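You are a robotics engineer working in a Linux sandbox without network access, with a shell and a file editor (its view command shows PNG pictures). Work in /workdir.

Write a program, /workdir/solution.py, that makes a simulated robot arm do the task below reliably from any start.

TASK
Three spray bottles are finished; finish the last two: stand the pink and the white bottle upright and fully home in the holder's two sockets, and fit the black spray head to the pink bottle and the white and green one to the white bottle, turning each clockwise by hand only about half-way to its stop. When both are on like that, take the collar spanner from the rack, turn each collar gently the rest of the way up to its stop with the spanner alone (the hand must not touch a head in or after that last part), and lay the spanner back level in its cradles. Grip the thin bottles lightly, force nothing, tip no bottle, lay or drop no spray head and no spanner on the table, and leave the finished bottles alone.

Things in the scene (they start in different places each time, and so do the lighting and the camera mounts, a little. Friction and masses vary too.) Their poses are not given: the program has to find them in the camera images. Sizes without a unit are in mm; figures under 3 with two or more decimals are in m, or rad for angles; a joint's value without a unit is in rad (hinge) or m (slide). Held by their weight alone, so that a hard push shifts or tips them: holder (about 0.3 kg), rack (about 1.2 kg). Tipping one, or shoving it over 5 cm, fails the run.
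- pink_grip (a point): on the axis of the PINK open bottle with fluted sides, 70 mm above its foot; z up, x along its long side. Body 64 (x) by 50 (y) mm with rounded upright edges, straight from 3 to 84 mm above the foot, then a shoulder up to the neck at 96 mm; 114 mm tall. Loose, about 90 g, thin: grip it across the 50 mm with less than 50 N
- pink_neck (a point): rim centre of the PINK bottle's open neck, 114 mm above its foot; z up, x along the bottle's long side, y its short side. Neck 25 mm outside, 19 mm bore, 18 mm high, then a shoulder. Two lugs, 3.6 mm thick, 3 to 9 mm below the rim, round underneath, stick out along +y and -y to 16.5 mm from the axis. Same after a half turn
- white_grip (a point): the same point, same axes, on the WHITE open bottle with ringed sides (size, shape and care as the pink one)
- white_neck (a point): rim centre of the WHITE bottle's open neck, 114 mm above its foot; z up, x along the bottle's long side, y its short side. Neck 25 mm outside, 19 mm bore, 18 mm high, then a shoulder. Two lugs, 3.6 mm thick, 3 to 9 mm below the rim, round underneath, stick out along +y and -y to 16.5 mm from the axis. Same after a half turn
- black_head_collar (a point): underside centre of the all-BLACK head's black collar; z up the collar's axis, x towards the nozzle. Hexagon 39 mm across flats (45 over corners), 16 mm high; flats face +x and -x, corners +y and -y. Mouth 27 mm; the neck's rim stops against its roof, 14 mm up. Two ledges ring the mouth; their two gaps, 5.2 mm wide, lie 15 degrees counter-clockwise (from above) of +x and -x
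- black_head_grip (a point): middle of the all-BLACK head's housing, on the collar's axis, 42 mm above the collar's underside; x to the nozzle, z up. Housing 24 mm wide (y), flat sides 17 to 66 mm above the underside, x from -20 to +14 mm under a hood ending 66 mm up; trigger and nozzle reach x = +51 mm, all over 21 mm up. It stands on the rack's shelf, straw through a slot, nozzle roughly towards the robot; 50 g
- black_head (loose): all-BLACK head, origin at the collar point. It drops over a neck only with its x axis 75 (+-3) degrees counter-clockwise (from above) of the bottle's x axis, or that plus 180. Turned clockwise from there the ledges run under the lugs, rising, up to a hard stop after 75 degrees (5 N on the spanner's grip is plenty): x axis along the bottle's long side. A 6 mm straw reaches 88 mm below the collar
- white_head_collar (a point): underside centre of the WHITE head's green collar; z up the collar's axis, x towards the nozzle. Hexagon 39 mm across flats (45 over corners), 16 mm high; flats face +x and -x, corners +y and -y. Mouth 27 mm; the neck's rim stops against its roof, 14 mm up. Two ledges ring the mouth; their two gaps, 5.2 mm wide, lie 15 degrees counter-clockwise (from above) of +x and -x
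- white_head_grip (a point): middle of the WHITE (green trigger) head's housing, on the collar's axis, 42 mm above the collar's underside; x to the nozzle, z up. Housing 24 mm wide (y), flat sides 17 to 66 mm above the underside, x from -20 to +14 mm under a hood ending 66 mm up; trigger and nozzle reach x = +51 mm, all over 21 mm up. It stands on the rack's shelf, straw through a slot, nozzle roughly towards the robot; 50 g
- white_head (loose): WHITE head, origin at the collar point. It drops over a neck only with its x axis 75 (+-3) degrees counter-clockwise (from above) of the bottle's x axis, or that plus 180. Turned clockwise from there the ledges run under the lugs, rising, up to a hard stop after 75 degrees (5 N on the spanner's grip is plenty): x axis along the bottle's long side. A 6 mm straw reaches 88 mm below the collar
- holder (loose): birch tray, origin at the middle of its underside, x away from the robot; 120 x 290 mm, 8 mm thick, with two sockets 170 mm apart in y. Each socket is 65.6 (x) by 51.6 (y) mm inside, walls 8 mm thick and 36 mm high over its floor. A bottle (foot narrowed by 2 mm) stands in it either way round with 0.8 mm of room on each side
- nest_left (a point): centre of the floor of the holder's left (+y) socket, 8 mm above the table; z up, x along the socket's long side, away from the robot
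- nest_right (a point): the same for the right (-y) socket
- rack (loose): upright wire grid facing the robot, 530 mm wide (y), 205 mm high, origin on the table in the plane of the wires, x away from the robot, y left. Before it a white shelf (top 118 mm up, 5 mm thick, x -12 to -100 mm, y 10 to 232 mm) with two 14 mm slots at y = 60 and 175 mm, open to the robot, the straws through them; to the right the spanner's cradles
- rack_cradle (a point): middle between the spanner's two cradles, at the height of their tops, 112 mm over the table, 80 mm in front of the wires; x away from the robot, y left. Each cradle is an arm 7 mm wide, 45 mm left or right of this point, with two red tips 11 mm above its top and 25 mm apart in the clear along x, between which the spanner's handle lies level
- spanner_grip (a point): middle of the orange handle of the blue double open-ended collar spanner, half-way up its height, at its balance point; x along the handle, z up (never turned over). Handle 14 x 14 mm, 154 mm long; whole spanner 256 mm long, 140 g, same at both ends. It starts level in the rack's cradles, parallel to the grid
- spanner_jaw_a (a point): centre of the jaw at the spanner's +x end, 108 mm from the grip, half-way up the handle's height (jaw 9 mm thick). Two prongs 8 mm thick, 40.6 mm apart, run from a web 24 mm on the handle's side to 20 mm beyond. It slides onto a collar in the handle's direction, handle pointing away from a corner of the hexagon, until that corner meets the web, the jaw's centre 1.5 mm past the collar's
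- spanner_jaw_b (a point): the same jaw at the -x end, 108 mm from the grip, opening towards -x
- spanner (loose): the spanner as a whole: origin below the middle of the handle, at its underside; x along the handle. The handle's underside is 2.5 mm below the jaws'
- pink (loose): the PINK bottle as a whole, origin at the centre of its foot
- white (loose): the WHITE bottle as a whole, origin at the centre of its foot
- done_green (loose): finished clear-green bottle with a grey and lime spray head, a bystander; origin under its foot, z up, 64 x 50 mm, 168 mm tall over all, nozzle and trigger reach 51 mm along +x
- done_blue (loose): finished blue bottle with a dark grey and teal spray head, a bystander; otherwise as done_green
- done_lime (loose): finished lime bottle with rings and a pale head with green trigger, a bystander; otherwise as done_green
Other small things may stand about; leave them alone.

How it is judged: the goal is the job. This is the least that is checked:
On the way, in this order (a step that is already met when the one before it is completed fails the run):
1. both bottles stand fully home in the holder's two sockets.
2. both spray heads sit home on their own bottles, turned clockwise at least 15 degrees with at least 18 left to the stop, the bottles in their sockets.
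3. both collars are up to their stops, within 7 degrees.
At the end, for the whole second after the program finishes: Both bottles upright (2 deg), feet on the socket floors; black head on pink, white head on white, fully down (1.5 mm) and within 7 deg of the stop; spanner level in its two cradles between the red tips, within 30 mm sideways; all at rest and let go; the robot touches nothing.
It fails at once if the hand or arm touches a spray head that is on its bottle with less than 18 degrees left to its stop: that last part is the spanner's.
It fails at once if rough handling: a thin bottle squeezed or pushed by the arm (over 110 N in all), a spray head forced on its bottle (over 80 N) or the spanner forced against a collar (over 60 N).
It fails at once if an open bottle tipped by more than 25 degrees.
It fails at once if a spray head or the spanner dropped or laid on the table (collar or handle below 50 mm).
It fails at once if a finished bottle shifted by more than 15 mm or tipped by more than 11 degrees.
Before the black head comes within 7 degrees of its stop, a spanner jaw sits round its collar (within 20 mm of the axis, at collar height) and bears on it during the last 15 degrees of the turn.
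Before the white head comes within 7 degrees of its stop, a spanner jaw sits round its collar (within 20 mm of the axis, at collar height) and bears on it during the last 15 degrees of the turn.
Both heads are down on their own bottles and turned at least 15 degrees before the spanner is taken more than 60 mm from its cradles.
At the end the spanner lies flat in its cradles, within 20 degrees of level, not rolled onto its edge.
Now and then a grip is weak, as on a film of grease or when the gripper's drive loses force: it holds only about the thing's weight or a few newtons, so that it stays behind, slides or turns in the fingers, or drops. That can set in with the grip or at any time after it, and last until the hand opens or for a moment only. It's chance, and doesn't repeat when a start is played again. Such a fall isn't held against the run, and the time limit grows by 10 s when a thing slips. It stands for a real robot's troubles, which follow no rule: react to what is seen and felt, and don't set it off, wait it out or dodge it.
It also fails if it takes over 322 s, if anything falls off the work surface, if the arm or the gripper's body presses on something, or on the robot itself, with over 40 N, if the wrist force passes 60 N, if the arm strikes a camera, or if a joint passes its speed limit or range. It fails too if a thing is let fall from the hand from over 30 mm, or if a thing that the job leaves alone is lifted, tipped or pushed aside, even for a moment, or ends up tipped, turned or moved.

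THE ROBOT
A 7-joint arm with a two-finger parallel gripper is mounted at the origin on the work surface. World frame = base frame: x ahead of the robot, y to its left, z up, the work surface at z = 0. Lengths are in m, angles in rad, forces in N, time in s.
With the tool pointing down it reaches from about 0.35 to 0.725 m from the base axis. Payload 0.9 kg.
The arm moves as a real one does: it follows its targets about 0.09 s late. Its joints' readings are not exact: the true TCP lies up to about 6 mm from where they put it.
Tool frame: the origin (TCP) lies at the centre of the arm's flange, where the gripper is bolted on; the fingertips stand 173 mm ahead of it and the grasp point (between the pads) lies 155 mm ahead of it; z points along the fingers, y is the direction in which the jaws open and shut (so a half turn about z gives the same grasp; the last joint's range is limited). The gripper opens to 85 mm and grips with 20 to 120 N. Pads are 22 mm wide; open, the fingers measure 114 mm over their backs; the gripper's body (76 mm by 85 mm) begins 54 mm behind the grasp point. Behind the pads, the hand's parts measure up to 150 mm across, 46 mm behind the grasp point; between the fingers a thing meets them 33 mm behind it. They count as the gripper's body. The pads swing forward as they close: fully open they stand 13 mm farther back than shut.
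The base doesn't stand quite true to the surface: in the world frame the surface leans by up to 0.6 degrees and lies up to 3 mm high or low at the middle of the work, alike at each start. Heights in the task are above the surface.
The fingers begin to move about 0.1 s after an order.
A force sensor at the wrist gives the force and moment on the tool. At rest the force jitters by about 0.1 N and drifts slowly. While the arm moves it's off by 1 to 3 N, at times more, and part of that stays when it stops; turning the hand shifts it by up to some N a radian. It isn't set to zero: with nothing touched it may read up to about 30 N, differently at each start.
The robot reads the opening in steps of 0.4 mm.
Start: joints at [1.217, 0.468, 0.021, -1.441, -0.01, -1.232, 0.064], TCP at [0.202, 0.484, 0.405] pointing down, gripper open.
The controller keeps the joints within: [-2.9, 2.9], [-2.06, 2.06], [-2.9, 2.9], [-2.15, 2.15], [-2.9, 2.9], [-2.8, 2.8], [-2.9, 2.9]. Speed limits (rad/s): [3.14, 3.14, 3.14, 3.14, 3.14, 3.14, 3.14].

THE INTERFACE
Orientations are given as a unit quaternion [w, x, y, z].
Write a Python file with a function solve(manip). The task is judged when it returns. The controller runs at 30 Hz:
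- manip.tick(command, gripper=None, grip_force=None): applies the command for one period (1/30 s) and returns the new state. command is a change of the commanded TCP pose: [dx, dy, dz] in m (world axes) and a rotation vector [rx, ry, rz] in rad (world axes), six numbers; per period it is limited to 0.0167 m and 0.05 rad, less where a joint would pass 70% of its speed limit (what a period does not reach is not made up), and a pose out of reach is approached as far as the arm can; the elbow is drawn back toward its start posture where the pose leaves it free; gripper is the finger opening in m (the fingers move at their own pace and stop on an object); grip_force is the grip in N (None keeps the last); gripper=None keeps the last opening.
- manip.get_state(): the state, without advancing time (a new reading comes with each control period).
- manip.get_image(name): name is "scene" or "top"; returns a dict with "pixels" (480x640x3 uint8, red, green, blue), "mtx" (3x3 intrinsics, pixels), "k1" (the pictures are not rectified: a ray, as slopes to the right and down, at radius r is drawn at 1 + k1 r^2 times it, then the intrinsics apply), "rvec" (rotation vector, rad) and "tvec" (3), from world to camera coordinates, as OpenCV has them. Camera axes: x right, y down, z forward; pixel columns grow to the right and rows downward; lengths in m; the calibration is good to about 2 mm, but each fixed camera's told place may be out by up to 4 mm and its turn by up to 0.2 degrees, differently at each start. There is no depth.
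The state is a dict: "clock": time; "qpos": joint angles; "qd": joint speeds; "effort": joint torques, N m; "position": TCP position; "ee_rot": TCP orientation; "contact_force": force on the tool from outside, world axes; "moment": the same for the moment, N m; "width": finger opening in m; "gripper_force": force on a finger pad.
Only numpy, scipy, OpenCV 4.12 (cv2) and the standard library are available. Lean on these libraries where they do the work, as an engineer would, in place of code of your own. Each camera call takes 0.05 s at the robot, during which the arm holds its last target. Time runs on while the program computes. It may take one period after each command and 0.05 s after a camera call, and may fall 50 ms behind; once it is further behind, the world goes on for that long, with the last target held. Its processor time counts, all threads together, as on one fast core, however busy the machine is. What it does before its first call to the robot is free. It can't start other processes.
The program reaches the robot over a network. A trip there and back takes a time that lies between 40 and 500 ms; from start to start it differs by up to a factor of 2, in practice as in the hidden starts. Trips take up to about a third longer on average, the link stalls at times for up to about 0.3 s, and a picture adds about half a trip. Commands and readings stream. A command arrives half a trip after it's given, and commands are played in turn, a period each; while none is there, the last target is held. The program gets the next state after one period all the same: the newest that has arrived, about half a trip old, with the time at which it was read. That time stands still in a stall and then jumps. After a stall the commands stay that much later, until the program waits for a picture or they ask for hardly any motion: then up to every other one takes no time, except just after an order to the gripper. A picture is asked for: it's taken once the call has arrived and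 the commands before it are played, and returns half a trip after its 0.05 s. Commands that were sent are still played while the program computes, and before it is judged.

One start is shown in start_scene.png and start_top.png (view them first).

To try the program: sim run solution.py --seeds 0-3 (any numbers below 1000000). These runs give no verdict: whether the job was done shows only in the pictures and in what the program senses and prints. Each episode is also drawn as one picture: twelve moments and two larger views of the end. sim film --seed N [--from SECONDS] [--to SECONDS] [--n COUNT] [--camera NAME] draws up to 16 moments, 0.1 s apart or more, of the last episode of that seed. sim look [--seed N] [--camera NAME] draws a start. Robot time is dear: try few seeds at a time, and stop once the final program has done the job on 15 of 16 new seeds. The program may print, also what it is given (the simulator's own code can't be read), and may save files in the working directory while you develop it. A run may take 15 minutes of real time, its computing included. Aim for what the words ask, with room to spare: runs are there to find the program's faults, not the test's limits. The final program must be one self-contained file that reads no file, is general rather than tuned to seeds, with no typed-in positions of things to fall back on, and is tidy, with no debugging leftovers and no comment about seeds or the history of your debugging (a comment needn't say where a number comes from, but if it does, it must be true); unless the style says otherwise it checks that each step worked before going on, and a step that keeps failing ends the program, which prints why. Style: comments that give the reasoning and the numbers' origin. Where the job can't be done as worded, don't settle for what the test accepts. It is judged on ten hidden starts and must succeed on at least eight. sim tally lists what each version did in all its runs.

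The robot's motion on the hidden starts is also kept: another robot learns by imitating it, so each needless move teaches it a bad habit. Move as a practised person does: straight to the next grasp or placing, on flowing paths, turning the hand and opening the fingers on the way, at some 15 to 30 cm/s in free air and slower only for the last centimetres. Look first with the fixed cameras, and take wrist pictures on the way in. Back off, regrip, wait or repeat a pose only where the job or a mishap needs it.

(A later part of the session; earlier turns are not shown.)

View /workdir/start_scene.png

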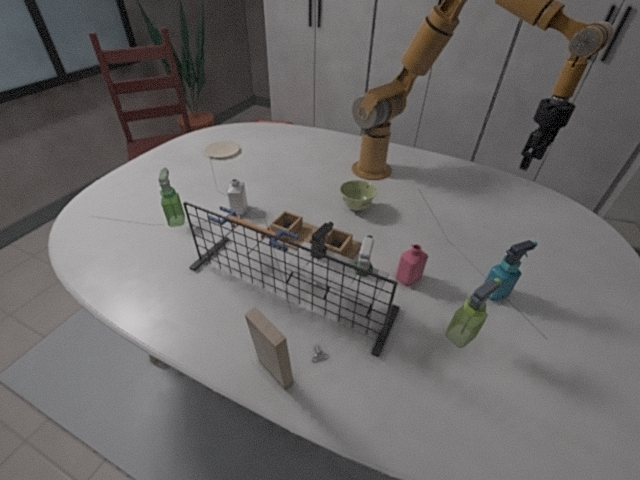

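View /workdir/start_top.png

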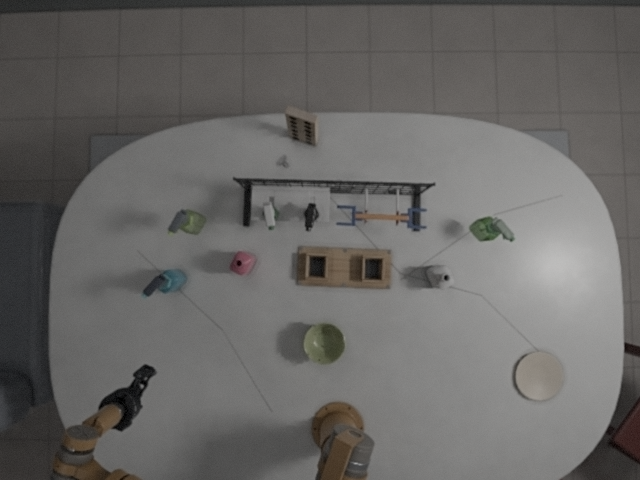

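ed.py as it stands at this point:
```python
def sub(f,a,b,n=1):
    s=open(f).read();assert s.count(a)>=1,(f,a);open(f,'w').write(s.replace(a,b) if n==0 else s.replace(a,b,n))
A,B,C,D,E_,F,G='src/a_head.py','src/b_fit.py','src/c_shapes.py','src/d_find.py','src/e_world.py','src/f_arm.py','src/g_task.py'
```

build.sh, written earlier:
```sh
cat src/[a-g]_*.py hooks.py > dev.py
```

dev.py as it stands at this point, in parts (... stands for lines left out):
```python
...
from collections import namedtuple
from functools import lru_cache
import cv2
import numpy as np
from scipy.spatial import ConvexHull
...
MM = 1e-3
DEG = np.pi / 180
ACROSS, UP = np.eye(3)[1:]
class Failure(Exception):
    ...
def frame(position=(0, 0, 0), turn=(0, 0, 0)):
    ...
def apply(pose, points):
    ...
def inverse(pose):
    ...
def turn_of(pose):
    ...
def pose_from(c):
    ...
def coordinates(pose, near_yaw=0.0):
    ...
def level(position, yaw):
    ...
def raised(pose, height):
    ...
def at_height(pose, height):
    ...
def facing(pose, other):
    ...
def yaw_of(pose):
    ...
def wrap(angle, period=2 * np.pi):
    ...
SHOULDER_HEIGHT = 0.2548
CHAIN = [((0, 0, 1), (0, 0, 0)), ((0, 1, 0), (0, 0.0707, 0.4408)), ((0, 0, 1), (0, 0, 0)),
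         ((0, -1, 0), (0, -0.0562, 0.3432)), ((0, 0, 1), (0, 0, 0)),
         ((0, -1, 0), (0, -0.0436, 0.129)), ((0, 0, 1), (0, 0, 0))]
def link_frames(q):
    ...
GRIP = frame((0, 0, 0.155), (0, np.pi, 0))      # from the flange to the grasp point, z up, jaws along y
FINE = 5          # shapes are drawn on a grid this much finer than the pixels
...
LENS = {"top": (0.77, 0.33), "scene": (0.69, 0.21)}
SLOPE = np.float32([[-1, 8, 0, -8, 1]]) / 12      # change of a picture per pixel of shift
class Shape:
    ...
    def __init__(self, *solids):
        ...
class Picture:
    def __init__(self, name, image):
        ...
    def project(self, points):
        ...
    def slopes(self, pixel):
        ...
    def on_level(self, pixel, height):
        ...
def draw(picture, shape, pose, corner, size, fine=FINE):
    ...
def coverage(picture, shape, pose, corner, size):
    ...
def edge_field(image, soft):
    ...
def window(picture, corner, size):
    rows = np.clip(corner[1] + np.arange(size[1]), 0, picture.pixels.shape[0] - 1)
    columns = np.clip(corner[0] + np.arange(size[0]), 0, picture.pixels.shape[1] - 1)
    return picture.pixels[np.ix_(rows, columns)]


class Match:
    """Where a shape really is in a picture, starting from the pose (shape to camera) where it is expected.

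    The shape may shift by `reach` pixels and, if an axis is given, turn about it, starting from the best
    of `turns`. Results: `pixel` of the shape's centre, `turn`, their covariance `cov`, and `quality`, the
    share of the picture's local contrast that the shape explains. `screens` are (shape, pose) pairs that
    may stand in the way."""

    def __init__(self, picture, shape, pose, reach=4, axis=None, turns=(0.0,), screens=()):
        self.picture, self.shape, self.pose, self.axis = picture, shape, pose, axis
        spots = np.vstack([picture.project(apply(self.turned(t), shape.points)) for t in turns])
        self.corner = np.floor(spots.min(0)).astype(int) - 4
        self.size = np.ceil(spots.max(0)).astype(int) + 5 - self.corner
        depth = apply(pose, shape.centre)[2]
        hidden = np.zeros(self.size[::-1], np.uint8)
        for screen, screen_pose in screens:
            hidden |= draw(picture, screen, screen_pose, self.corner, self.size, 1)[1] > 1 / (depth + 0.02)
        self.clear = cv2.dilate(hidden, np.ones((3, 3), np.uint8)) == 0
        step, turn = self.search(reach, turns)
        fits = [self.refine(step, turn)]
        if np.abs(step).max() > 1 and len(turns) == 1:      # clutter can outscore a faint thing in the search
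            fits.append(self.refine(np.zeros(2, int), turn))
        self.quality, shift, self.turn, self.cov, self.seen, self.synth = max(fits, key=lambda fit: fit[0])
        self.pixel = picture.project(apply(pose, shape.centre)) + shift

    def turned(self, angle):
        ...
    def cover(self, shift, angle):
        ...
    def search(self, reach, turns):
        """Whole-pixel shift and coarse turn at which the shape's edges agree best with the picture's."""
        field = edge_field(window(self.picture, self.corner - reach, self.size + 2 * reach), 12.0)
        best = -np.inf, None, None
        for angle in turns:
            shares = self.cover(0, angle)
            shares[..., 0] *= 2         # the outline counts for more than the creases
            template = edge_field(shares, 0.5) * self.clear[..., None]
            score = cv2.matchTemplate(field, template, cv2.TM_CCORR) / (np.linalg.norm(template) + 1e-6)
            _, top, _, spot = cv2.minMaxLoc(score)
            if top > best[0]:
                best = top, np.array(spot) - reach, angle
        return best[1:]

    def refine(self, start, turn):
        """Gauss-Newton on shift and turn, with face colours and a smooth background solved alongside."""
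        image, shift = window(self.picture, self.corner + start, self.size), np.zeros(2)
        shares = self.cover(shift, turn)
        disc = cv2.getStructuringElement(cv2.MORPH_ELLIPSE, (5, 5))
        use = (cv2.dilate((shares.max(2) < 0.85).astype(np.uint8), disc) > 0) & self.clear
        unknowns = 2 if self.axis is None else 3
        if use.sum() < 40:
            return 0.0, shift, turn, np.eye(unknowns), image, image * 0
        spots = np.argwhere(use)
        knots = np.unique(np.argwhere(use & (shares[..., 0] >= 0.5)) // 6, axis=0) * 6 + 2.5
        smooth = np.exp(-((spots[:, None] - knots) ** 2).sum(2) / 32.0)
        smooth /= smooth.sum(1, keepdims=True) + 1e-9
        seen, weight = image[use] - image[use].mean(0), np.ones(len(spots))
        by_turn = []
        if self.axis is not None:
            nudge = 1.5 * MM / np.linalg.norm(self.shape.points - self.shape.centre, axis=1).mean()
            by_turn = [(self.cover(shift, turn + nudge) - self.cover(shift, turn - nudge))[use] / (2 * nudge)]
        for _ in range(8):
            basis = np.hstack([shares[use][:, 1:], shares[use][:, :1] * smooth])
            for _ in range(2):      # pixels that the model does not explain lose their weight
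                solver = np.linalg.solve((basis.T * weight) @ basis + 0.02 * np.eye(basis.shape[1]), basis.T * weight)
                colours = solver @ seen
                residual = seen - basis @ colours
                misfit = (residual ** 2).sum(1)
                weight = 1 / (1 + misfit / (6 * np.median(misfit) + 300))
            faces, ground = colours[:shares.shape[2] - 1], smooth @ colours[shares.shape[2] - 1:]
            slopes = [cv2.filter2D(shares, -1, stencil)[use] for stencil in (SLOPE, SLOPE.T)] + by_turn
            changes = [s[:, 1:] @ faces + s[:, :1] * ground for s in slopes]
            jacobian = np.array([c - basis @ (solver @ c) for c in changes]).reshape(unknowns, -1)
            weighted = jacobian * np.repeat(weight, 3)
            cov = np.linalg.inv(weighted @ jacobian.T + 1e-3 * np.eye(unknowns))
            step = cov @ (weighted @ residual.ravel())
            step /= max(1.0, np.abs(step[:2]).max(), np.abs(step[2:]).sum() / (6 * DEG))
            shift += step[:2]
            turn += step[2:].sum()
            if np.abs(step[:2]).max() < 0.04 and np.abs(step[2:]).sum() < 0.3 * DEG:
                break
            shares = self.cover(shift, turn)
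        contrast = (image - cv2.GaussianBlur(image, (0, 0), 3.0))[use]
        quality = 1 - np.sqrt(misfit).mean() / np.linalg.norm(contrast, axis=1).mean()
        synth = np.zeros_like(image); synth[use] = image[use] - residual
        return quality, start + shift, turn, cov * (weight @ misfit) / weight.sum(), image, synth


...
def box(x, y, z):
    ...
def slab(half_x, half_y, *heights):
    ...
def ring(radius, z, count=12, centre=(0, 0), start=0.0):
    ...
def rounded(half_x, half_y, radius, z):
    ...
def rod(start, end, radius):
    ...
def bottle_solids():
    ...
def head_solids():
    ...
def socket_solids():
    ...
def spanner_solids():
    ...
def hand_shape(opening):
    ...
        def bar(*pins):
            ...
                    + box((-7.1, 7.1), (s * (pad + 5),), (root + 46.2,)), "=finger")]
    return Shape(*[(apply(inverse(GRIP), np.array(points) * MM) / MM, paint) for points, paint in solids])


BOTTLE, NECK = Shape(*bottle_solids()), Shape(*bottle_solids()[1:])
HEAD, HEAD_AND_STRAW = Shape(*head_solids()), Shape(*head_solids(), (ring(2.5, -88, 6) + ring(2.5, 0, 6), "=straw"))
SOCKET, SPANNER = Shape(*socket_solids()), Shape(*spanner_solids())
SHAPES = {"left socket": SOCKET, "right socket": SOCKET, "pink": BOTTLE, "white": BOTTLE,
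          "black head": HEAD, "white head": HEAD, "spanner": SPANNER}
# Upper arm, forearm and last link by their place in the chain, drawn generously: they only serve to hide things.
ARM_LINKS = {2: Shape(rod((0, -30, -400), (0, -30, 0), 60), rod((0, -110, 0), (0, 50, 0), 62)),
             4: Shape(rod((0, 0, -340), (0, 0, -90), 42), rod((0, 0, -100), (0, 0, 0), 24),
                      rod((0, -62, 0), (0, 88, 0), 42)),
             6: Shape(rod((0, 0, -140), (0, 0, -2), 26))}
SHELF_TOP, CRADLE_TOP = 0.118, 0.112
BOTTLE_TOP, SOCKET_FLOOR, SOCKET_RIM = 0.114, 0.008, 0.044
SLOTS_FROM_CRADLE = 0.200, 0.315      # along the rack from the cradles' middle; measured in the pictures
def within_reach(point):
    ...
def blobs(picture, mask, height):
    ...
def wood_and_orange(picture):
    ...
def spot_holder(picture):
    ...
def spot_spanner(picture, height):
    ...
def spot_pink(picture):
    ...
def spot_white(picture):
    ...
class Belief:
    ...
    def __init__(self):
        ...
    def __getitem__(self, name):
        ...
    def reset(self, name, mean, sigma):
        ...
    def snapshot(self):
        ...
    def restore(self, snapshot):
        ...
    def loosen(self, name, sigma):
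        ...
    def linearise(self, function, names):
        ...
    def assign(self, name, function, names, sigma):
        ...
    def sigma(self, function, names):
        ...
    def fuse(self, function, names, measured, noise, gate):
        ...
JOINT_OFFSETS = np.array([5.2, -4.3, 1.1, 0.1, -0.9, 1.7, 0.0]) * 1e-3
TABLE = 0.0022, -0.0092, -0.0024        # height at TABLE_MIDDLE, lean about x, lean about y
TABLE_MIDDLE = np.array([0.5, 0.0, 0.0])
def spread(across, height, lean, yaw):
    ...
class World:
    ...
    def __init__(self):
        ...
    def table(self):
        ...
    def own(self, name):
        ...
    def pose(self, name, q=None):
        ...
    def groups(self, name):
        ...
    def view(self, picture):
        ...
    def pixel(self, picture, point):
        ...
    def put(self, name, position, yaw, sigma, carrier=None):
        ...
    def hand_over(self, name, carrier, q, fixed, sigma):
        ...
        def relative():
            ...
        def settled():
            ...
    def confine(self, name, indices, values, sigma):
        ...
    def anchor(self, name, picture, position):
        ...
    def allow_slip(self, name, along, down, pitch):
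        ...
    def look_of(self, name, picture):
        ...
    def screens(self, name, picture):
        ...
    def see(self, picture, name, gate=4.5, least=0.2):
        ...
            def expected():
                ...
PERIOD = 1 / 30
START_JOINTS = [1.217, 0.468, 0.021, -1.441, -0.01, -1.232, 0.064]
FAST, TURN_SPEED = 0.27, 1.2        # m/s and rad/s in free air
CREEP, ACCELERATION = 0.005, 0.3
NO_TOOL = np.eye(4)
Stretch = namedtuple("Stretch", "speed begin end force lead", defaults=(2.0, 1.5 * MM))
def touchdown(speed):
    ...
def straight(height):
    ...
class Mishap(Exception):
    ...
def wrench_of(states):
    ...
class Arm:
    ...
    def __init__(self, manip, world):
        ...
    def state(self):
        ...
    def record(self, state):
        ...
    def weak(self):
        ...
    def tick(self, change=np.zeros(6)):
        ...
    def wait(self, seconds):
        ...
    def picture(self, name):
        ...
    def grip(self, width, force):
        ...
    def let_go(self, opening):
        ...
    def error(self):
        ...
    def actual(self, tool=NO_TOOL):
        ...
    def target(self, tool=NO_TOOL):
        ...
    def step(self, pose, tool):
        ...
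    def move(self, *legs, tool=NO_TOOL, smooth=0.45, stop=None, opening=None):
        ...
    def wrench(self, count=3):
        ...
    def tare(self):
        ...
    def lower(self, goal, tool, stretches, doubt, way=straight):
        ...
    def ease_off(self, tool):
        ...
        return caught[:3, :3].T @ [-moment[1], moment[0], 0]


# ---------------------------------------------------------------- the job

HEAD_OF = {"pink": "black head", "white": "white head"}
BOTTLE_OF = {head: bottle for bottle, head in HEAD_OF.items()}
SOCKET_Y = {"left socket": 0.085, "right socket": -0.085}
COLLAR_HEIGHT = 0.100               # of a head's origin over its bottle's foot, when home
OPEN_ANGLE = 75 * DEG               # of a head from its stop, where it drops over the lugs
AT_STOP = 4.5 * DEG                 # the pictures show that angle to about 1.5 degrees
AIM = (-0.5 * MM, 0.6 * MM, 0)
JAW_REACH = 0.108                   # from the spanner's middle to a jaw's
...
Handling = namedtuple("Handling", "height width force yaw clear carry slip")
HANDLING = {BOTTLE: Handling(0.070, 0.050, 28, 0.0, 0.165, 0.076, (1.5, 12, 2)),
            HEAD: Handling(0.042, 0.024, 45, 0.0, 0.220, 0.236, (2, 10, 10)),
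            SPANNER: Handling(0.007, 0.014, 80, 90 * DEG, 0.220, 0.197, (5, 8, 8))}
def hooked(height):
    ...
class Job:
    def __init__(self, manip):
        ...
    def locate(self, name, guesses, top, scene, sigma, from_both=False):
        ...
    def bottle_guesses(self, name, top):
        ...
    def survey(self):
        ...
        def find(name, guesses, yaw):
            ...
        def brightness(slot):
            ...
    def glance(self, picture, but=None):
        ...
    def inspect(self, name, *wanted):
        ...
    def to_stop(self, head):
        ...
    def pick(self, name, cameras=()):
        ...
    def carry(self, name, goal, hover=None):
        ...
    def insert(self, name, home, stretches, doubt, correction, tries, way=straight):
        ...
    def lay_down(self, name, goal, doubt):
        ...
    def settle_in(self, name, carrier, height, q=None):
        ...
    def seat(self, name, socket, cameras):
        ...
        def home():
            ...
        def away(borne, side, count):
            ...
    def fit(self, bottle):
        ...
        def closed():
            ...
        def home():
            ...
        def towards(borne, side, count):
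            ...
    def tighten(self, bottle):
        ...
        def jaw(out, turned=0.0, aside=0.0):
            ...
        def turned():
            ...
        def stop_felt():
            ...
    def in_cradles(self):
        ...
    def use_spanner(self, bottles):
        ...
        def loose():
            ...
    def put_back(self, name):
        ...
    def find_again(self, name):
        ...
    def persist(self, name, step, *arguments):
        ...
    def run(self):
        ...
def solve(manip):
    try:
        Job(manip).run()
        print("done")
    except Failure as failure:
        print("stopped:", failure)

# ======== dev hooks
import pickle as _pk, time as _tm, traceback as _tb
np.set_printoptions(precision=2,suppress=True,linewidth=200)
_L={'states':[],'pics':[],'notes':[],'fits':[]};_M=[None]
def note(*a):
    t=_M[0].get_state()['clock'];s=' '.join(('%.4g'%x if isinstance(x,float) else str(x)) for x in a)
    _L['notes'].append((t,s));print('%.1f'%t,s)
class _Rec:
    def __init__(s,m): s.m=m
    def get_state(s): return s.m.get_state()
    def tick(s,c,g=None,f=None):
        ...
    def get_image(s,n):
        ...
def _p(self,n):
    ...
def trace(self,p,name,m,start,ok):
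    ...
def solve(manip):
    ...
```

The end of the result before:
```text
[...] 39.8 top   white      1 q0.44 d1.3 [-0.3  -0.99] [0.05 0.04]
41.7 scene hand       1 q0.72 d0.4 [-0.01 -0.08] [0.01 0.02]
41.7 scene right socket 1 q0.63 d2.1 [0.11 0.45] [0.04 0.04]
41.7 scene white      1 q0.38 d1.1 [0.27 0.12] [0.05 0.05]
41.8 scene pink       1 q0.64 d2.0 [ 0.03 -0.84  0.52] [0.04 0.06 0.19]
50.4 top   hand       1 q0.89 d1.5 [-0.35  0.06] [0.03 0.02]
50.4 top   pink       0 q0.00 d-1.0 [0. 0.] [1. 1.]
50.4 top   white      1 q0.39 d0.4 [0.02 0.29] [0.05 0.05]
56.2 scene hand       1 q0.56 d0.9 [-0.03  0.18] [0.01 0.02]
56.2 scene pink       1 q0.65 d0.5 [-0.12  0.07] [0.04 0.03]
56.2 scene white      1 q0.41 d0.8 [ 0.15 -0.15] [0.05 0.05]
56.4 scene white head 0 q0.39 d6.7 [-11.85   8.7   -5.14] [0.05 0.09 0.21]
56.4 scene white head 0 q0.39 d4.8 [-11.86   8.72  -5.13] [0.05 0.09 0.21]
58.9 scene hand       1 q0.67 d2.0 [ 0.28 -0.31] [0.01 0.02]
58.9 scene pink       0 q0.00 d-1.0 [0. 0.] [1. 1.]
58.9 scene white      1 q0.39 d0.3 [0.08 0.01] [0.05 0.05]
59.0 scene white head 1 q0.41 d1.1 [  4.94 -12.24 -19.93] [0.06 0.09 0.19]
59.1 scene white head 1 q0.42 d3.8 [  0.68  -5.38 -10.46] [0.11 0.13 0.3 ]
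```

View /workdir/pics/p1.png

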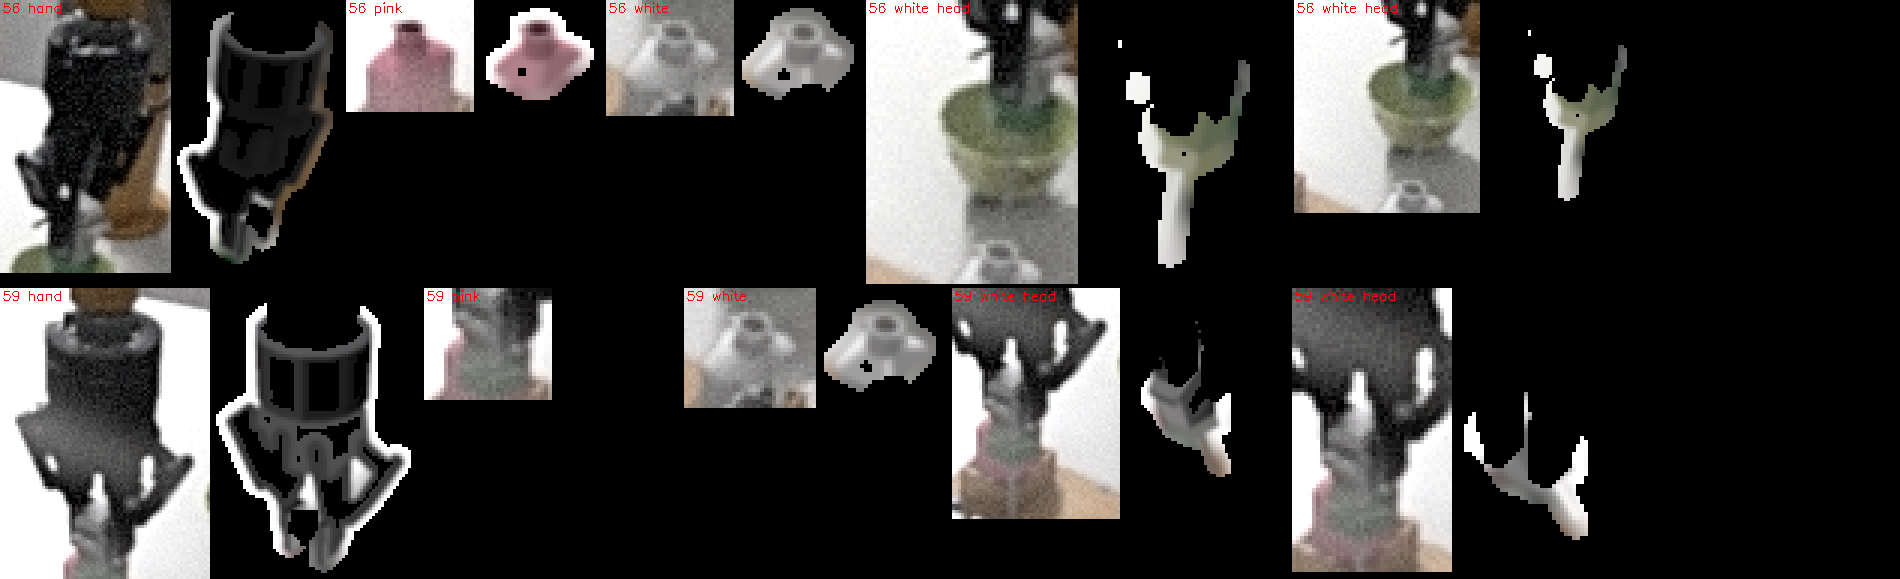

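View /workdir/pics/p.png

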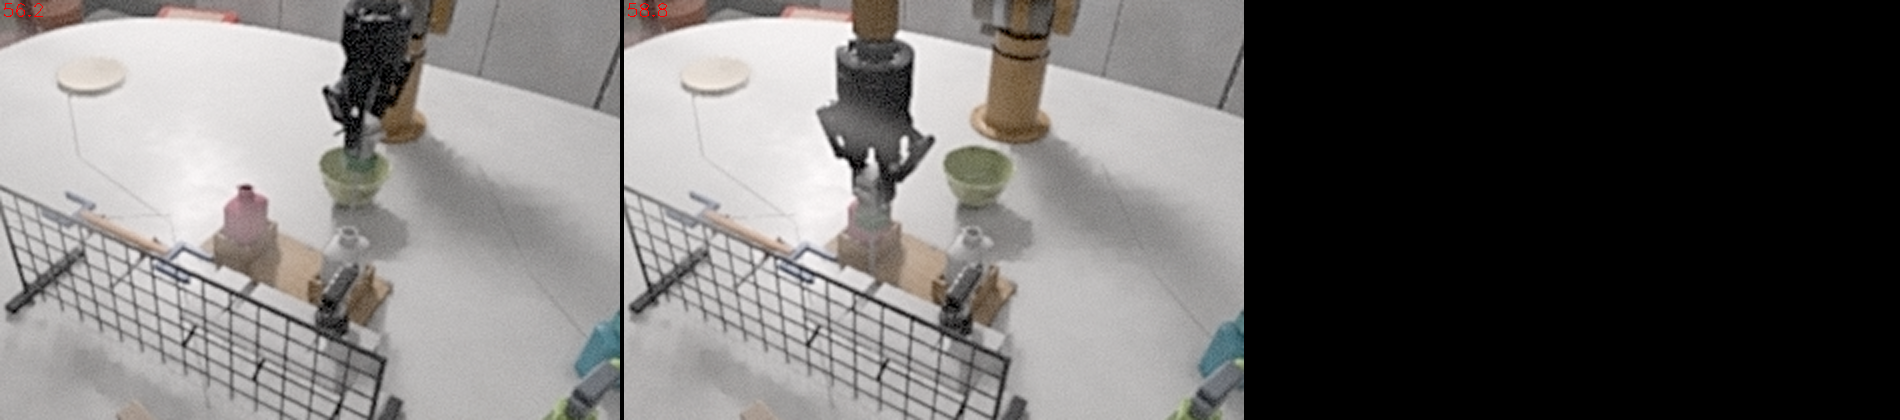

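```bash
cd /workdir && export OMP_NUM_THREADS=1 && python3 - <<'E'
import pickle,numpy as np
np.set_printoptions(precision=1,suppress=True,linewidth=220)
for n,a,b in ((33,52.9,55),(36,5,7.5),(35,38.5,40),(31,47,48.5)):
    L=pickle.load(open(f'data/r{n}.pkl','rb'))
    print(n,np.array([s['gripper_force'] for c,g,s in L['states'] if a<s['clock']<b]),[round(p[2]['gripper_force'],1) for p in L['pics'] if a<p[2]['clock']<b])
E
```

```text
33 [ 0.   0.   0.   0.   0.   0.   0.   0.   0.   0.   0.   0.  45.3 45.1 45.2 45.2 45.2 45.1 45.1 45.1 45.1 45.1 45.1 45.1 45.2 45.2 45.2 45.2 45.2 45.2 44.8 44.6 44.6 44.6 44.6 44.6 44.6 44.6 44.6 44.6 44.6 44.6 44.6
 44.6 44.6 44.6 44.6 44.6 44.6 44.6 44.5 44.5 44.6 44.6 44.6 44.6 44.6 44.6 44.6 44.6 44.6 44.6 44.6] []
36 [29.6 29.6 29.6 29.6 29.6 29.6 29.6 29.6 29.6 29.6 29.6 29.6 29.6 29.6 29.6 29.6 29.6 29.6 29.6 29.6 29.6 29.6 29.6 29.6 29.6 29.6 29.6 29.6 29.6 29.6 29.6 29.6 29.6 29.6 29.5] [6.0, 29.6]
35 [ 0.   0.   0.   0.   0.   0.   0.   0.   1.5 44.4 44.1 44.1 44.1 44.1 44.1 44.1 18.4 14.6 13.7 13.4 13.2 13.2 13.2 13.2 13.2 13.2 13.2 13.2 13.2 13.2 13.2 13.2 13.2 13.2 13.2 13.2 13.2 13.2 13.2 13.2 13.2 13.2 13.2
 13.2] []
31 [ 0.   0.   0.   0.   0.   0.   0.   0.   0.   0.   0.   0.   0.   0.  45.6 45.3 45.3 45.3 45.3 44.8 44.8 12.1  8.3  7.6  7.3  7.2  7.2  7.2  7.2  7.2  7.2  7.2  7.2  6.8  5.8  4.8  3.9  3.2  4.8  6.1  0.   0.   0.
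  0. ] []
```

```bash
cd /workdir && export OMP_NUM_THREADS=1 && python3 - <<'E'
import pickle,numpy as np
np.set_printoptions(precision=1,suppress=True,linewidth=220)
for n,a,b in ((33,55,57.5),):
    L=pickle.load(open(f'data/r{n}.pkl','rb'))
    print(n,np.array([s['gripper_force'] for c,g,s in L['states'] if a<s['clock']<b]),[round(p[2]['gripper_force'],1) for p in L['pics'] if a<p[2]['clock']<b])
    print(np.array([s['width']*1e3 for c,g,s in L['states'] if a<s['clock']<b]))
E
cat > ht.py <<'E'
exec(open('dev.py').read().split('# ======== dev hooks')[0])
import pickle,glob,sys,time
from multiprocessing import Pool
np.set_printoptions(precision=2,suppress=True,linewidth=200)
def cases(n):
    L=pickle.load(open(f'data/r{n}.pkl','rb'));seen=set();out=[]
    back=Picture('scene',L['pics'][1][1])
    for f in L['fits']:
        nm=f['name']
        if f['carrier'].get(nm)!='hand' or f['cam']!='scene' or (f['npic'],nm) in seen: continue
        seen.add((f['npic'],nm))
        if any('SLIP' in s and t<f['t']+.6 and nm+' ' in s for t,s in L['notes']) and not(n==33 and f['t']<57): continue
        p=Picture('scene',L['pics'][f['npic']][1]);V=f['view'];q=f['qpos']+JOINT_OFFSETS
        T=inverse(frame([.5,0,TABLE[0]],[*TABLE[1:],0])@frame([-.5,0,0]));lk=link_frames(q);H=T@lk[-1]@GRIP
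        sc=[(SHAPES[o],V@P) for o,P in f['poses'].items() if o!=nm]+[(s,V@T@lk[k]) for k,s in ARM_LINKS.items()]+[(hand_shape(round(f['opening']*1e3)),V@H)]
        out.append((n,f['t'],nm,p,back,V,H,f['poses'][nm] if f['ok'] else f['start'],sc))
    return out
def run(n):
    R=[];rng=np.random.default_rng(n)
    for n,t,nm,p,back,V,H,P,sc in cases(n):
        sh=HEAD_AND_STRAW if 'head' in nm else SHAPES[nm];r=[]
        for b in (None,back):
            kw={'backdrop':b} if b else {}
            m0=Match(p,sh,V@P,2,ACROSS,screens=sc,**kw)
            m=Match(p,sh,V@P,12,ACROSS,np.arange(-3,4)*8*DEG,screens=sc,**kw)
            r.append([m0.quality,*(m0.pixel-p.project(apply(V@P,sh.centre))),m0.turn/DEG,m.quality,np.linalg.norm(m.pixel-m0.pixel),(m.turn-m0.turn)/DEG])
        R.append((n,t,nm,np.array(r)))
    return R
if __name__=='__main__':
    with Pool(4) as P:R=sum(P.map(run,[7,8,9,10,11,12,13,21,24,25,26,27,28,30,31,32,33,34,35,36]),[])
    for n,t,nm,r in R:
        if r[:,5].max()>1 or np.abs(r[:,1:3]).max()>1: print(n,'%.0f'%t,nm,r[0],r[1])
    for k in('pink','white','black head','white head','spanner'):
        A=np.array([r for n,t,nm,r in R if nm==k]);print(k,len(A),'qmin',A[:,:,0].min(0),'qmed',np.median(A[:,:,0],0),'sd',A[:,0,1:4].std(0),A[:,1,1:4].std(0),'mean',A[:,1,1:4].mean(0),'lost',(A[:,:,5]>1).sum(0))
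E
python3 - <<'E'
from ed import *
sub(B,'turns=(0.0,), screens=()):','turns=(0.0,), screens=(), backdrop=None):')
sub(B,'''        self.picture, self.shape, self.pose, self.axis = picture, shape, pose, axis
''','''        self.picture, self.shape, self.pose, self.axis, self.backdrop = picture, shape, pose, axis, backdrop
''')
sub(B,'''may stand in the way."""''','''may stand in the way; `backdrop` is a picture from the same camera that shows what is behind it."""''')
sub(B,'''        field = edge_field(window(self.picture, self.corner - reach, self.size + 2 * reach), 12.0)
''','''        area = self.corner - reach, self.size + 2 * reach
        field = edge_field(window(self.picture, *area), 12.0)
        if self.backdrop is not None:       # edges that were there before do not count
            old = edge_field(window(self.backdrop, *area), 12.0)
            field -= old * np.clip((field * old).sum(2) / ((old * old).sum(2) + 0.05), 0, 1)[..., None]
''')
sub(B,'''        seen, weight = image[use]''','''        if self.backdrop is not None:
            behind = cv2.GaussianBlur(window(self.backdrop, self.corner + start, self.size), (3, 3), 0.5)
            smooth = np.hstack([smooth, (behind - cv2.GaussianBlur(behind, (0, 0), 4.0))[use] / 100])
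        seen, weight = image[use]''')
E
sh build.sh; python3 ht.py
```

```text
33 [44.6 44.6 44.6 44.6 44.6 44.6 44.6 44.6 44.6 44.6 44.6 44.6 44.6 44.6 44.6 44.6 44.6 44.6 44.6 49.5 49.5 49.5 49.5 49.5 49.5 49.5 49.5 49.5 49.5 49.5 49.5 49.5 49.5 49.6 49.6 49.6 49.6 49.6 49.6 49.6 49.6 49.7 49.7
 49.7 49.8 49.8 49.8 49.8 49.8 49.8 49.8] [6.7]
[23.5 23.5 23.5 23.5 23.5 23.5 23.5 23.5 23.5 23.5 23.5 23.5 23.5 23.5 23.5 23.5 23.5 23.5 23.5 23.5 23.5 23.5 23.5 23.5 23.5 23.5 23.5 23.5 23.5 23.5 23.5 23.5 23.5 23.5 23.5 23.5 23.5 23.5 23.5 23.5 23.5 23.5 23.5
 23.5 23.5 23.5 23.5 23.5 23.5 23.5 23.5]
7 8 white [  0.5   -0.12  -0.02   1.43   0.32  12.53 -55.09] [ 0.54 -0.08  0.01  0.95  0.54  0.16  0.31]
13 8 white [  0.47  -0.05   0.11  -0.26   0.32  11.86 -41.12] [ 0.54 -0.05  0.06 -0.28  0.54  0.01  0.04]
13 101 white head [0.47 0.12 0.24 0.14 0.27 5.65 2.45] [0.63 0.22 0.13 0.67 0.63 0.06 0.18]
26 29 white head [ 0.41  0.34  0.03 -0.42  0.33  8.2  27.49] [ 0.57  0.   -0.02  0.38  0.58  0.02  0.07]
32 76 white head [ 0.37 -0.03  0.18 -0.02  0.42 15.43 -5.44] [0.55 0.09 0.07 0.32 0.55 0.04 0.16]
33 56 white head [ 0.33  0.07  0.31 -0.81  0.38 14.54 -4.33] [0.56 0.31 0.26 0.4  0.55 0.32 2.38]
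34 43 black head [ 0.45 -0.07 -0.    0.12  0.26  6.1   1.34] [ 0.62 -0.12  0.03  0.08  0.62  0.07  0.08]
pink 30 qmin [0.41 0.43] qmed [0.62 0.68] sd [0.19 0.27 0.65] [0.2  0.26 0.52] mean [ 0.02 -0.17  0.12] lost [0 0]
white 24 qmin [0.31 0.32] qmed [0.46 0.5 ] sd [0.31 0.3  1.28] [0.29 0.25 0.83] mean [-0.03 -0.07 -0.1 ] lost [2 0]
black head 14 qmin [0.43 0.55] qmed [0.73 0.73] sd [0.08 0.12 0.31] [0.07 0.15 0.33] mean [-0.17 -0.04  0.39] lost [1 0]
white head 14 qmin [0.33 0.55] qmed [0.57 0.64] sd [0.18 0.13 0.47] [0.18 0.1  0.28] mean [-0.01  0.01  0.42] lost [4 0]
spanner 45 qmin [0.46 0.5 ] qmed [0.64 0.66] sd [0.19 0.17 0.31] [0.23 0.16 0.26] mean [-0.13 -0.13  0.03] lost [0 0]
```

```bash
cd /workdir && export OMP_NUM_THREADS=1 && cat > wall.py <<'E'
exec(open('dev.py').read().split('# ======== dev hooks')[0])
import pickle,glob,sys,hashlib
np.set_printoptions(precision=2,suppress=True,linewidth=200)
T0=inverse(frame([.5,0,TABLE[0]],[*TABLE[1:],0])@frame([-.5,0,0]))
OUT=[]
for n in list(range(18,29))+list(range(29,int(sys.argv[1])+1)):
    L=pickle.load(open(f'data/r{n}.pkl','rb'));back=Picture('scene',L['pics'][1][1]);done=set()
    key=hashlib.md5(np.array(L['pics'][0][1]['tvec']).tobytes()).hexdigest()[:4]
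    for f in L['fits']:
        nm=f['name']
        if nm not in HEAD_OF or f['carrier'][nm]!='hand' or nm in done: continue
        done.add(nm)
        if any(('SLIP' in s or 'MISHAP' in s) and nm in s and t<f['t']+.6 for t,s in L['notes']): continue
        P=f['poses'][nm];sk='left socket' if P[1,3]>f['poses']['left socket'][1,3]-.08 else 'right socket';S=f['poses'][sk]
        tool=inverse(T0@link_frames(f['qpos']+JOINT_OFFSETS)[-1]@GRIP)@P
        tend,txt=next((t,s) for t,s in L['notes'] if t>f['t'] and 'lowered' in s)
        st=[s for c,g,s in L['states'] if f['t']<s['clock']<=tend]
        C=np.array([coordinates(inverse(S)@T0@link_frames(s['qpos']+JOINT_OFFSETS)[-1]@GRIP@tool) for s in st]);M=np.array([s['moment'] for s in st]);Fz=np.array([s['contact_force'][2] for s in st])
        i0=np.argmax(C[:,2]<.0375);z=M[i0:i0+6].mean(0);My=np.convolve(M[:,1]-z[1],np.ones(3)/3,'same')
        hit=[i for i in range(i0+6,len(C)) if My[i]<-.05 and .029<C[i,2]<.0355]
        th=-C[i0,4];e=None
        if hit:
            i=hit[0]-1;depth=.036-C[i,2]+.032*th   # rim contact height above the foot
            e=-(C[i,0]-depth*th+.0008)   # true bottle x in socket minus believed
        last=C[-1,2]
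        res={g['name']:g['su'][:2] for g in L['fits'] if g['npic']==f['npic'] and g['ok']}
        OUT.append((n,key,nm,sk,e,last))
        print(n,key,sk[0],nm[0],'e=%s'%('%.1f'%(e*1e3) if e is not None else '  -'),'end %.1f xmin %.1f'%(last*1e3,C[(C[:,2]>.029),0].min()*1e3),'b',res.get(nm),'h',res.get('hand'),'s',res.get(sk))
E
python3 wall.py 36
```

```text
18 aede l p e=0.3 end 0.1 xmin -1.7 b [-0.11 -0.56] h [-0.12 -0.06] s [-0.32 -0.11]
18 aede r w e=1.2 end 0.1 xmin -1.6 b [-0.09 -0.34] h [0.21 0.06] s [-0.69 -0.25]
19 e379 l w e=  - end 34.5 xmin 0.7 b [-0.23 -0.29] h [-0.17 -0.17] s [-3.09  3.65]
19 e379 r p e=0.3 end 0.3 xmin -1.7 b [ 0.08 -0.41] h [0.22 0.22] s [-0.15 -0.15]
20 6234 l w e=1.1 end 0.2 xmin -1.6 b [ 0.17 -0.3 ] h [-0.   -0.02] s [ 0.26 -0.05]
20 6234 r p e=-0.5 end -0.1 xmin -1.8 b [0.27 0.2 ] h [0.3  0.15] s [-0.26  0.04]
21 fa58 l w e=-0.8 end 0.1 xmin -1.7 b [-0.26  0.18] h [-0.11 -0.1 ] s [ 0.19 -0.13]
21 fa58 r p e=  - end 34.8 xmin -0.2 b [ 0.31 -0.45] h [0.49 0.14] s [-0.51  0.29]
22 e379 l w e=-2.0 end 0.1 xmin -2.0 b [-0.31 -0.12] h [-0.09 -0.06] s [-3.12  3.69]
22 e379 r p e=  - end 0.1 xmin -2.1 b [ 0.13 -0.09] h [0.14 0.1 ] s [ 0.58 -1.05]
23 8649 l w e=-0.4 end 0.4 xmin -2.3 b [ 0.07 -0.7 ] h [-0.16  0.03] s [0.   0.11]
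23 8649 r p e=1.1 end 0.2 xmin -2.0 b [ 0.2  -0.26] h [0.24 0.09] s [ 0.47 -0.11]
24 f043 l w e=0.9 end 0.2 xmin -2.1 b [-0.01 -0.57] h [-0.18 -0.1 ] s [-0.14 -0.16]
24 f043 r p e=-0.3 end 31.2 xmin -1.6 b [0.28 0.04] h [0.48 0.35] s [ 0.13 -0.19]
25 fa58 l w e=-0.1 end 0.3 xmin -2.0 b [-0.06 -0.14] h [-0.01 -0.04] s [ 0.14 -0.04]
26 8649 l w e=-0.4 end 0.3 xmin -2.3 b [-0.05 -0.66] h [-0.21 -0.01] s [-0.01  0.1 ]
26 8649 r p e=-1.0 end 0.2 xmin -2.1 b [ 0.2  -0.34] h [0.2  0.04] s [-0.02  0.21]
27 f043 l w e=0.8 end 0.2 xmin -2.1 b [-0.   -0.58] h [-0.21 -0.07] s [-0.17 -0.16]
27 f043 r p e=-0.2 end 0.2 xmin -2.0 b [0.06 0.  ] h [0.35 0.3 ] s [ 0.19 -0.2 ]
28 fa58 l w e=0.0 end 0.3 xmin -2.0 b [-0.15  0.02] h [ 0.03 -0.07] s [ 0.16 -0.16]
28 fa58 r p e=-2.0 end 33.3 xmin 0.1 b [ 0.05 -0.33] h [0.31 0.11] s [-0.39  0.16]
29 15b5 l p e=-1.5 end 0.1 xmin -1.7 b [ 0.   -0.13] h [-0.01 -0.  ] s [ 0.31 -1.22]
30 02f7 l p e=-1.1 end 0.1 xmin -1.8 b [-0.26 -0.49] h [-0.42 -0.3 ] s [-0.06 -0.26]
31 fa58 l w e=-0.9 end 0.1 xmin -1.7 b [-0.25  0.35] h [-0.01 -0.03] s [ 0.13 -0.05]
31 fa58 r p e=-2.1 end 30.4 xmin -1.1 b [ 0.06 -0.46] h [0.27 0.05] s [-0.58  0.2 ]
32 ccad l w e=  - end 35.2 xmin 1.0 b [-0.3  -0.06] h [-0.03 -0.13] s [-0.19 -0.02]
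32 ccad r p e=-1.7 end 30.6 xmin -1.2 b [ 0.36 -0.92] h [0.39 0.34] s [0.19 0.25]
33 ccad l w e=  - end 34.7 xmin 1.1 b [-0.2  -0.47] h [-0.11 -0.12] s [-0.26  0.01]
33 ccad r p e=  - end 33.8 xmin 0.6 b [ 0.17 -0.88] h [-0.04 -0.12] s [ 1.43 -2.  ]
34 02f7 l p e=-1.7 end 0.1 xmin -1.5 b [-0.31 -0.42] h [-0.37 -0.29] s [-0.04 -0.27]
34 02f7 r w e=-0.7 end 0.2 xmin -1.6 b [ 0.11 -0.24] h [ 0.12 -0.01] s [-0.34  0.26]
35 15b5 l p e=-1.6 end 0.2 xmin -1.4 b [ 0.07 -0.19] h [-0.    0.01] s [ 0.2 -1.1]
35 15b5 r w e=-1.9 end 0.4 xmin -1.3 b [-0.18 -0.21] h [ 0.13 -0.01] s [-0.31  0.1 ]
36 690a r w e=0.3 end 0.0 xmin -1.5 b [ 0.09 -0.03] h [0.27 0.23] s [-0.5  -0.27]
```

```bash
cd /workdir && export OMP_NUM_THREADS=1 && cat > ht2.py <<'E'
exec(open('dev.py').read().split('# ======== dev hooks')[0])
import pickle,glob,sys,time
from multiprocessing import Pool
np.set_printoptions(precision=2,suppress=True,linewidth=200)
def run(n):
    L=pickle.load(open(f'data/r{n}.pkl','rb'));seen=set();R=[]
    back={k:Picture(k,L['pics'][i][1]) for i,k in enumerate(('top','scene'))}
    for f in L['fits'][::-1]:
        nm=f['name'];car=f['carrier'].get(nm)
        if f['npic']<2 or (f['npic'],nm) in seen or not f['ok'] or not(nm=='hand' or car in(*SOCKET_Y,*HEAD_OF)): continue
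        seen.add((f['npic'],nm))
        p=Picture(f['cam'],L['pics'][f['npic']][1]);V=f['view'];q=f['qpos']+JOINT_OFFSETS
        T=inverse(frame([.5,0,TABLE[0]],[*TABLE[1:],0])@frame([-.5,0,0]));lk=link_frames(q);H=T@lk[-1]@GRIP;hs=hand_shape(round(f['opening']*1e3))
        anc={nm,car,f['carrier'].get(car)}
        sc=[(SHAPES[o],V@P) for o,P in f['poses'].items() if o not in anc]+[(s,V@T@lk[k]) for k,s in ARM_LINKS.items()]+([(hs,V@H)] if nm!='hand' else [])
        sh=hs if nm=='hand' else NECK if nm in HEAD_OF else HEAD;P=H if nm=='hand' else f['poses'][nm];r=[]
        for b in (None,back[f['cam']]):
            m=Match(p,sh,V@P,2,UP if sh is HEAD else None,screens=sc,backdrop=b)
            left=wrap(yaw_of(inverse(f['poses'][car])@P)+m.turn,np.pi)/DEG if sh is HEAD else 0
            r.append([m.quality,*(m.pixel-p.project(apply(V@P,sh.centre))),left])
        held=[a for a,b in f['carrier'].items() if b=='hand']
        k=(f['cam'],nm,('L' if P[1,3]>0 else 'R')+('2' if abs(P[1,3])>.22 else '')+(str(['b' if h in HEAD_OF else h[-4:] for h in held]) if nm=='hand' else ''),'closed' if sh is HEAD and r[0][3]<18 else '')
        R.append((k,np.array(r)))
    return R
if __name__=='__main__':
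    with Pool(4) as P:R=sum(P.map(run,[8,9,10,11,12,13,26,27,28,31,32,34,35,36]),[])
    for k in sorted({k for k,r in R}):
        A=np.array([r for kk,r in R if kk==k])
        if len(A)>4:print(*k,len(A),'| mean',A[:,0].mean(0),A[:,1].mean(0),'sd',A[:,0].std(0),A[:,1].std(0))
E
python3 ht2.py
```

```text
scene black head L  15 | mean [ 0.57  0.1  -0.04 35.22] [ 0.59  0.05 -0.03 35.7 ] sd [0.07 0.23 0.11 1.96] [0.07 0.2  0.16 1.34]
scene black head L closed 10 | mean [0.58 0.01 0.06 4.74] [0.6  0.03 0.06 4.62] sd [0.02 0.11 0.07 2.8 ] [0.02 0.15 0.06 2.73]
scene black head R  12 | mean [ 0.7   0.01 -0.01 36.41] [ 0.7   0.01 -0.01 36.38] sd [0.05 0.04 0.05 1.47] [0.05 0.03 0.05 1.46]
scene black head R closed 14 | mean [ 0.6   0.01 -0.03  0.59] [ 0.6   0.01 -0.03  0.57] sd [0.03 0.05 0.03 1.37] [0.03 0.05 0.03 1.35]
scene hand L2['b']  18 | mean [ 0.7   0.05 -0.04  0.  ] [ 0.7   0.05 -0.04  0.  ] sd [0.05 0.06 0.04 0.  ] [0.04 0.06 0.04 0.  ]
scene hand L2['nner']  8 | mean [ 0.67  0.06 -0.14  0.  ] [ 0.67  0.06 -0.15  0.  ] sd [0.04 0.04 0.1  0.  ] [0.04 0.04 0.1  0.  ]
scene hand L['b']  16 | mean [ 0.65 -0.06 -0.07  0.  ] [ 0.67 -0.07 -0.08  0.  ] sd [0.04 0.08 0.08 0.  ] [0.05 0.08 0.07 0.  ]
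scene hand L['head']  14 | mean [ 0.54 -0.05  0.13  0.  ] [ 0.55 -0.04  0.12  0.  ] sd [0.05 0.13 0.14 0.  ] [0.05 0.13 0.15 0.  ]
scene hand L['nner']  8 | mean [ 0.63  0.06 -0.17  0.  ] [ 0.64  0.06 -0.15  0.  ] sd [0.01 0.07 0.1  0.  ] [0.01 0.07 0.1  0.  ]
scene hand R2['nner']  14 | mean [ 0.7   0.01 -0.02  0.  ] [ 0.7   0.01 -0.02  0.  ] sd [0.02 0.07 0.08 0.  ] [0.02 0.07 0.09 0.  ]
scene hand R2[]  5 | mean [ 0.61  0.03 -0.02  0.  ] [ 0.66  0.03 -0.09  0.  ] sd [0.04 0.04 0.13 0.  ] [0.04 0.05 0.11 0.  ]
scene hand R['b']  15 | mean [0.72 0.18 0.09 0.  ] [0.72 0.18 0.09 0.  ] sd [0.05 0.1  0.1  0.  ] [0.05 0.1  0.1  0.  ]
scene hand R['head']  14 | mean [ 0.59 -0.05  0.07  0.  ] [ 0.6  -0.05  0.07  0.  ] sd [0.03 0.1  0.12 0.  ] [0.03 0.1  0.12 0.  ]
scene hand R['nner']  15 | mean [ 0.65  0.02 -0.08  0.  ] [ 0.67  0.02 -0.11  0.  ] sd [0.03 0.07 0.1  0.  ] [0.04 0.07 0.1  0.  ]
scene pink L  21 | mean [0.45 0.14 0.01 0.  ] [ 0.46  0.11 -0.01  0.  ] sd [0.05 0.15 0.16 0.  ] [0.05 0.15 0.12 0.  ]
scene pink R  10 | mean [0.54 0.06 0.06 0.  ] [0.56 0.08 0.06 0.  ] sd [0.08 0.11 0.07 0.  ] [0.07 0.11 0.07 0.  ]
scene white L  21 | mean [ 0.45  0.1  -0.15  0.  ] [ 0.45  0.13 -0.13  0.  ] sd [0.06 0.21 0.47 0.  ] [0.06 0.2  0.47 0.  ]
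scene white R  8 | mean [ 0.42 -0.01 -0.06  0.  ] [ 0.43  0.01 -0.06  0.  ] sd [0.05 0.11 0.1  0.  ] [0.05 0.11 0.1  0.  ]
scene white head L  17 | mean [ 0.56  0.08 -0.02 36.24] [ 0.58  0.08 -0.02 36.21] sd [0.04 0.08 0.1  0.6 ] [0.03 0.12 0.1  1.  ]
scene white head L closed 7 | mean [0.57 0.07 0.04 0.23] [0.58 0.04 0.03 0.37] sd [0.04 0.04 0.03 1.66] [0.05 0.03 0.05 1.74]
scene white head R  14 | mean [ 0.58  0.01  0.03 37.26] [ 0.59  0.01  0.02 37.26] sd [0.04 0.05 0.04 0.92] [0.04 0.05 0.03 0.94]
scene white head R closed 17 | mean [ 0.54  0.02 -0.02 -0.05] [ 0.55  0.01 -0.04 -0.11] sd [0.03 0.04 0.03 0.76] [0.03 0.04 0.04 0.78]
top hand L2['b']  16 | mean [ 0.73 -0.08 -0.05  0.  ] [ 0.75 -0.07 -0.05  0.  ] sd [0.04 0.07 0.06 0.  ] [0.03 0.09 0.08 0.  ]
top hand R2['b']  14 | mean [ 0.71 -0.06 -0.09  0.  ] [ 0.76  0.06 -0.07  0.  ] sd [0.06 0.25 0.24 0.  ] [0.06 0.17 0.21 0.  ]
top hand R2[]  5 | mean [0.81 0.1  0.07 0.  ] [0.81 0.1  0.07 0.  ] sd [0.02 0.16 0.07 0.  ] [0.02 0.16 0.07 0.  ]
top hand R[]  5 | mean [ 0.84 -0.12  0.1   0.  ] [ 0.85 -0.11  0.09  0.  ] sd [0.02 0.1  0.1  0.  ] [0.02 0.1  0.1  0.  ]
top pink L  6 | mean [ 0.28  0.05 -0.01  0.  ] [ 0.3   0.08 -0.    0.  ] sd [0.01 0.07 0.05 0.  ] [0.02 0.08 0.04 0.  ]
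top white L  12 | mean [0.5 0.1 0.4 0. ] [0.51 0.12 0.4  0.  ] sd [0.06 0.27 1.04 0.  ] [0.07 0.26 1.05 0.  ]
```

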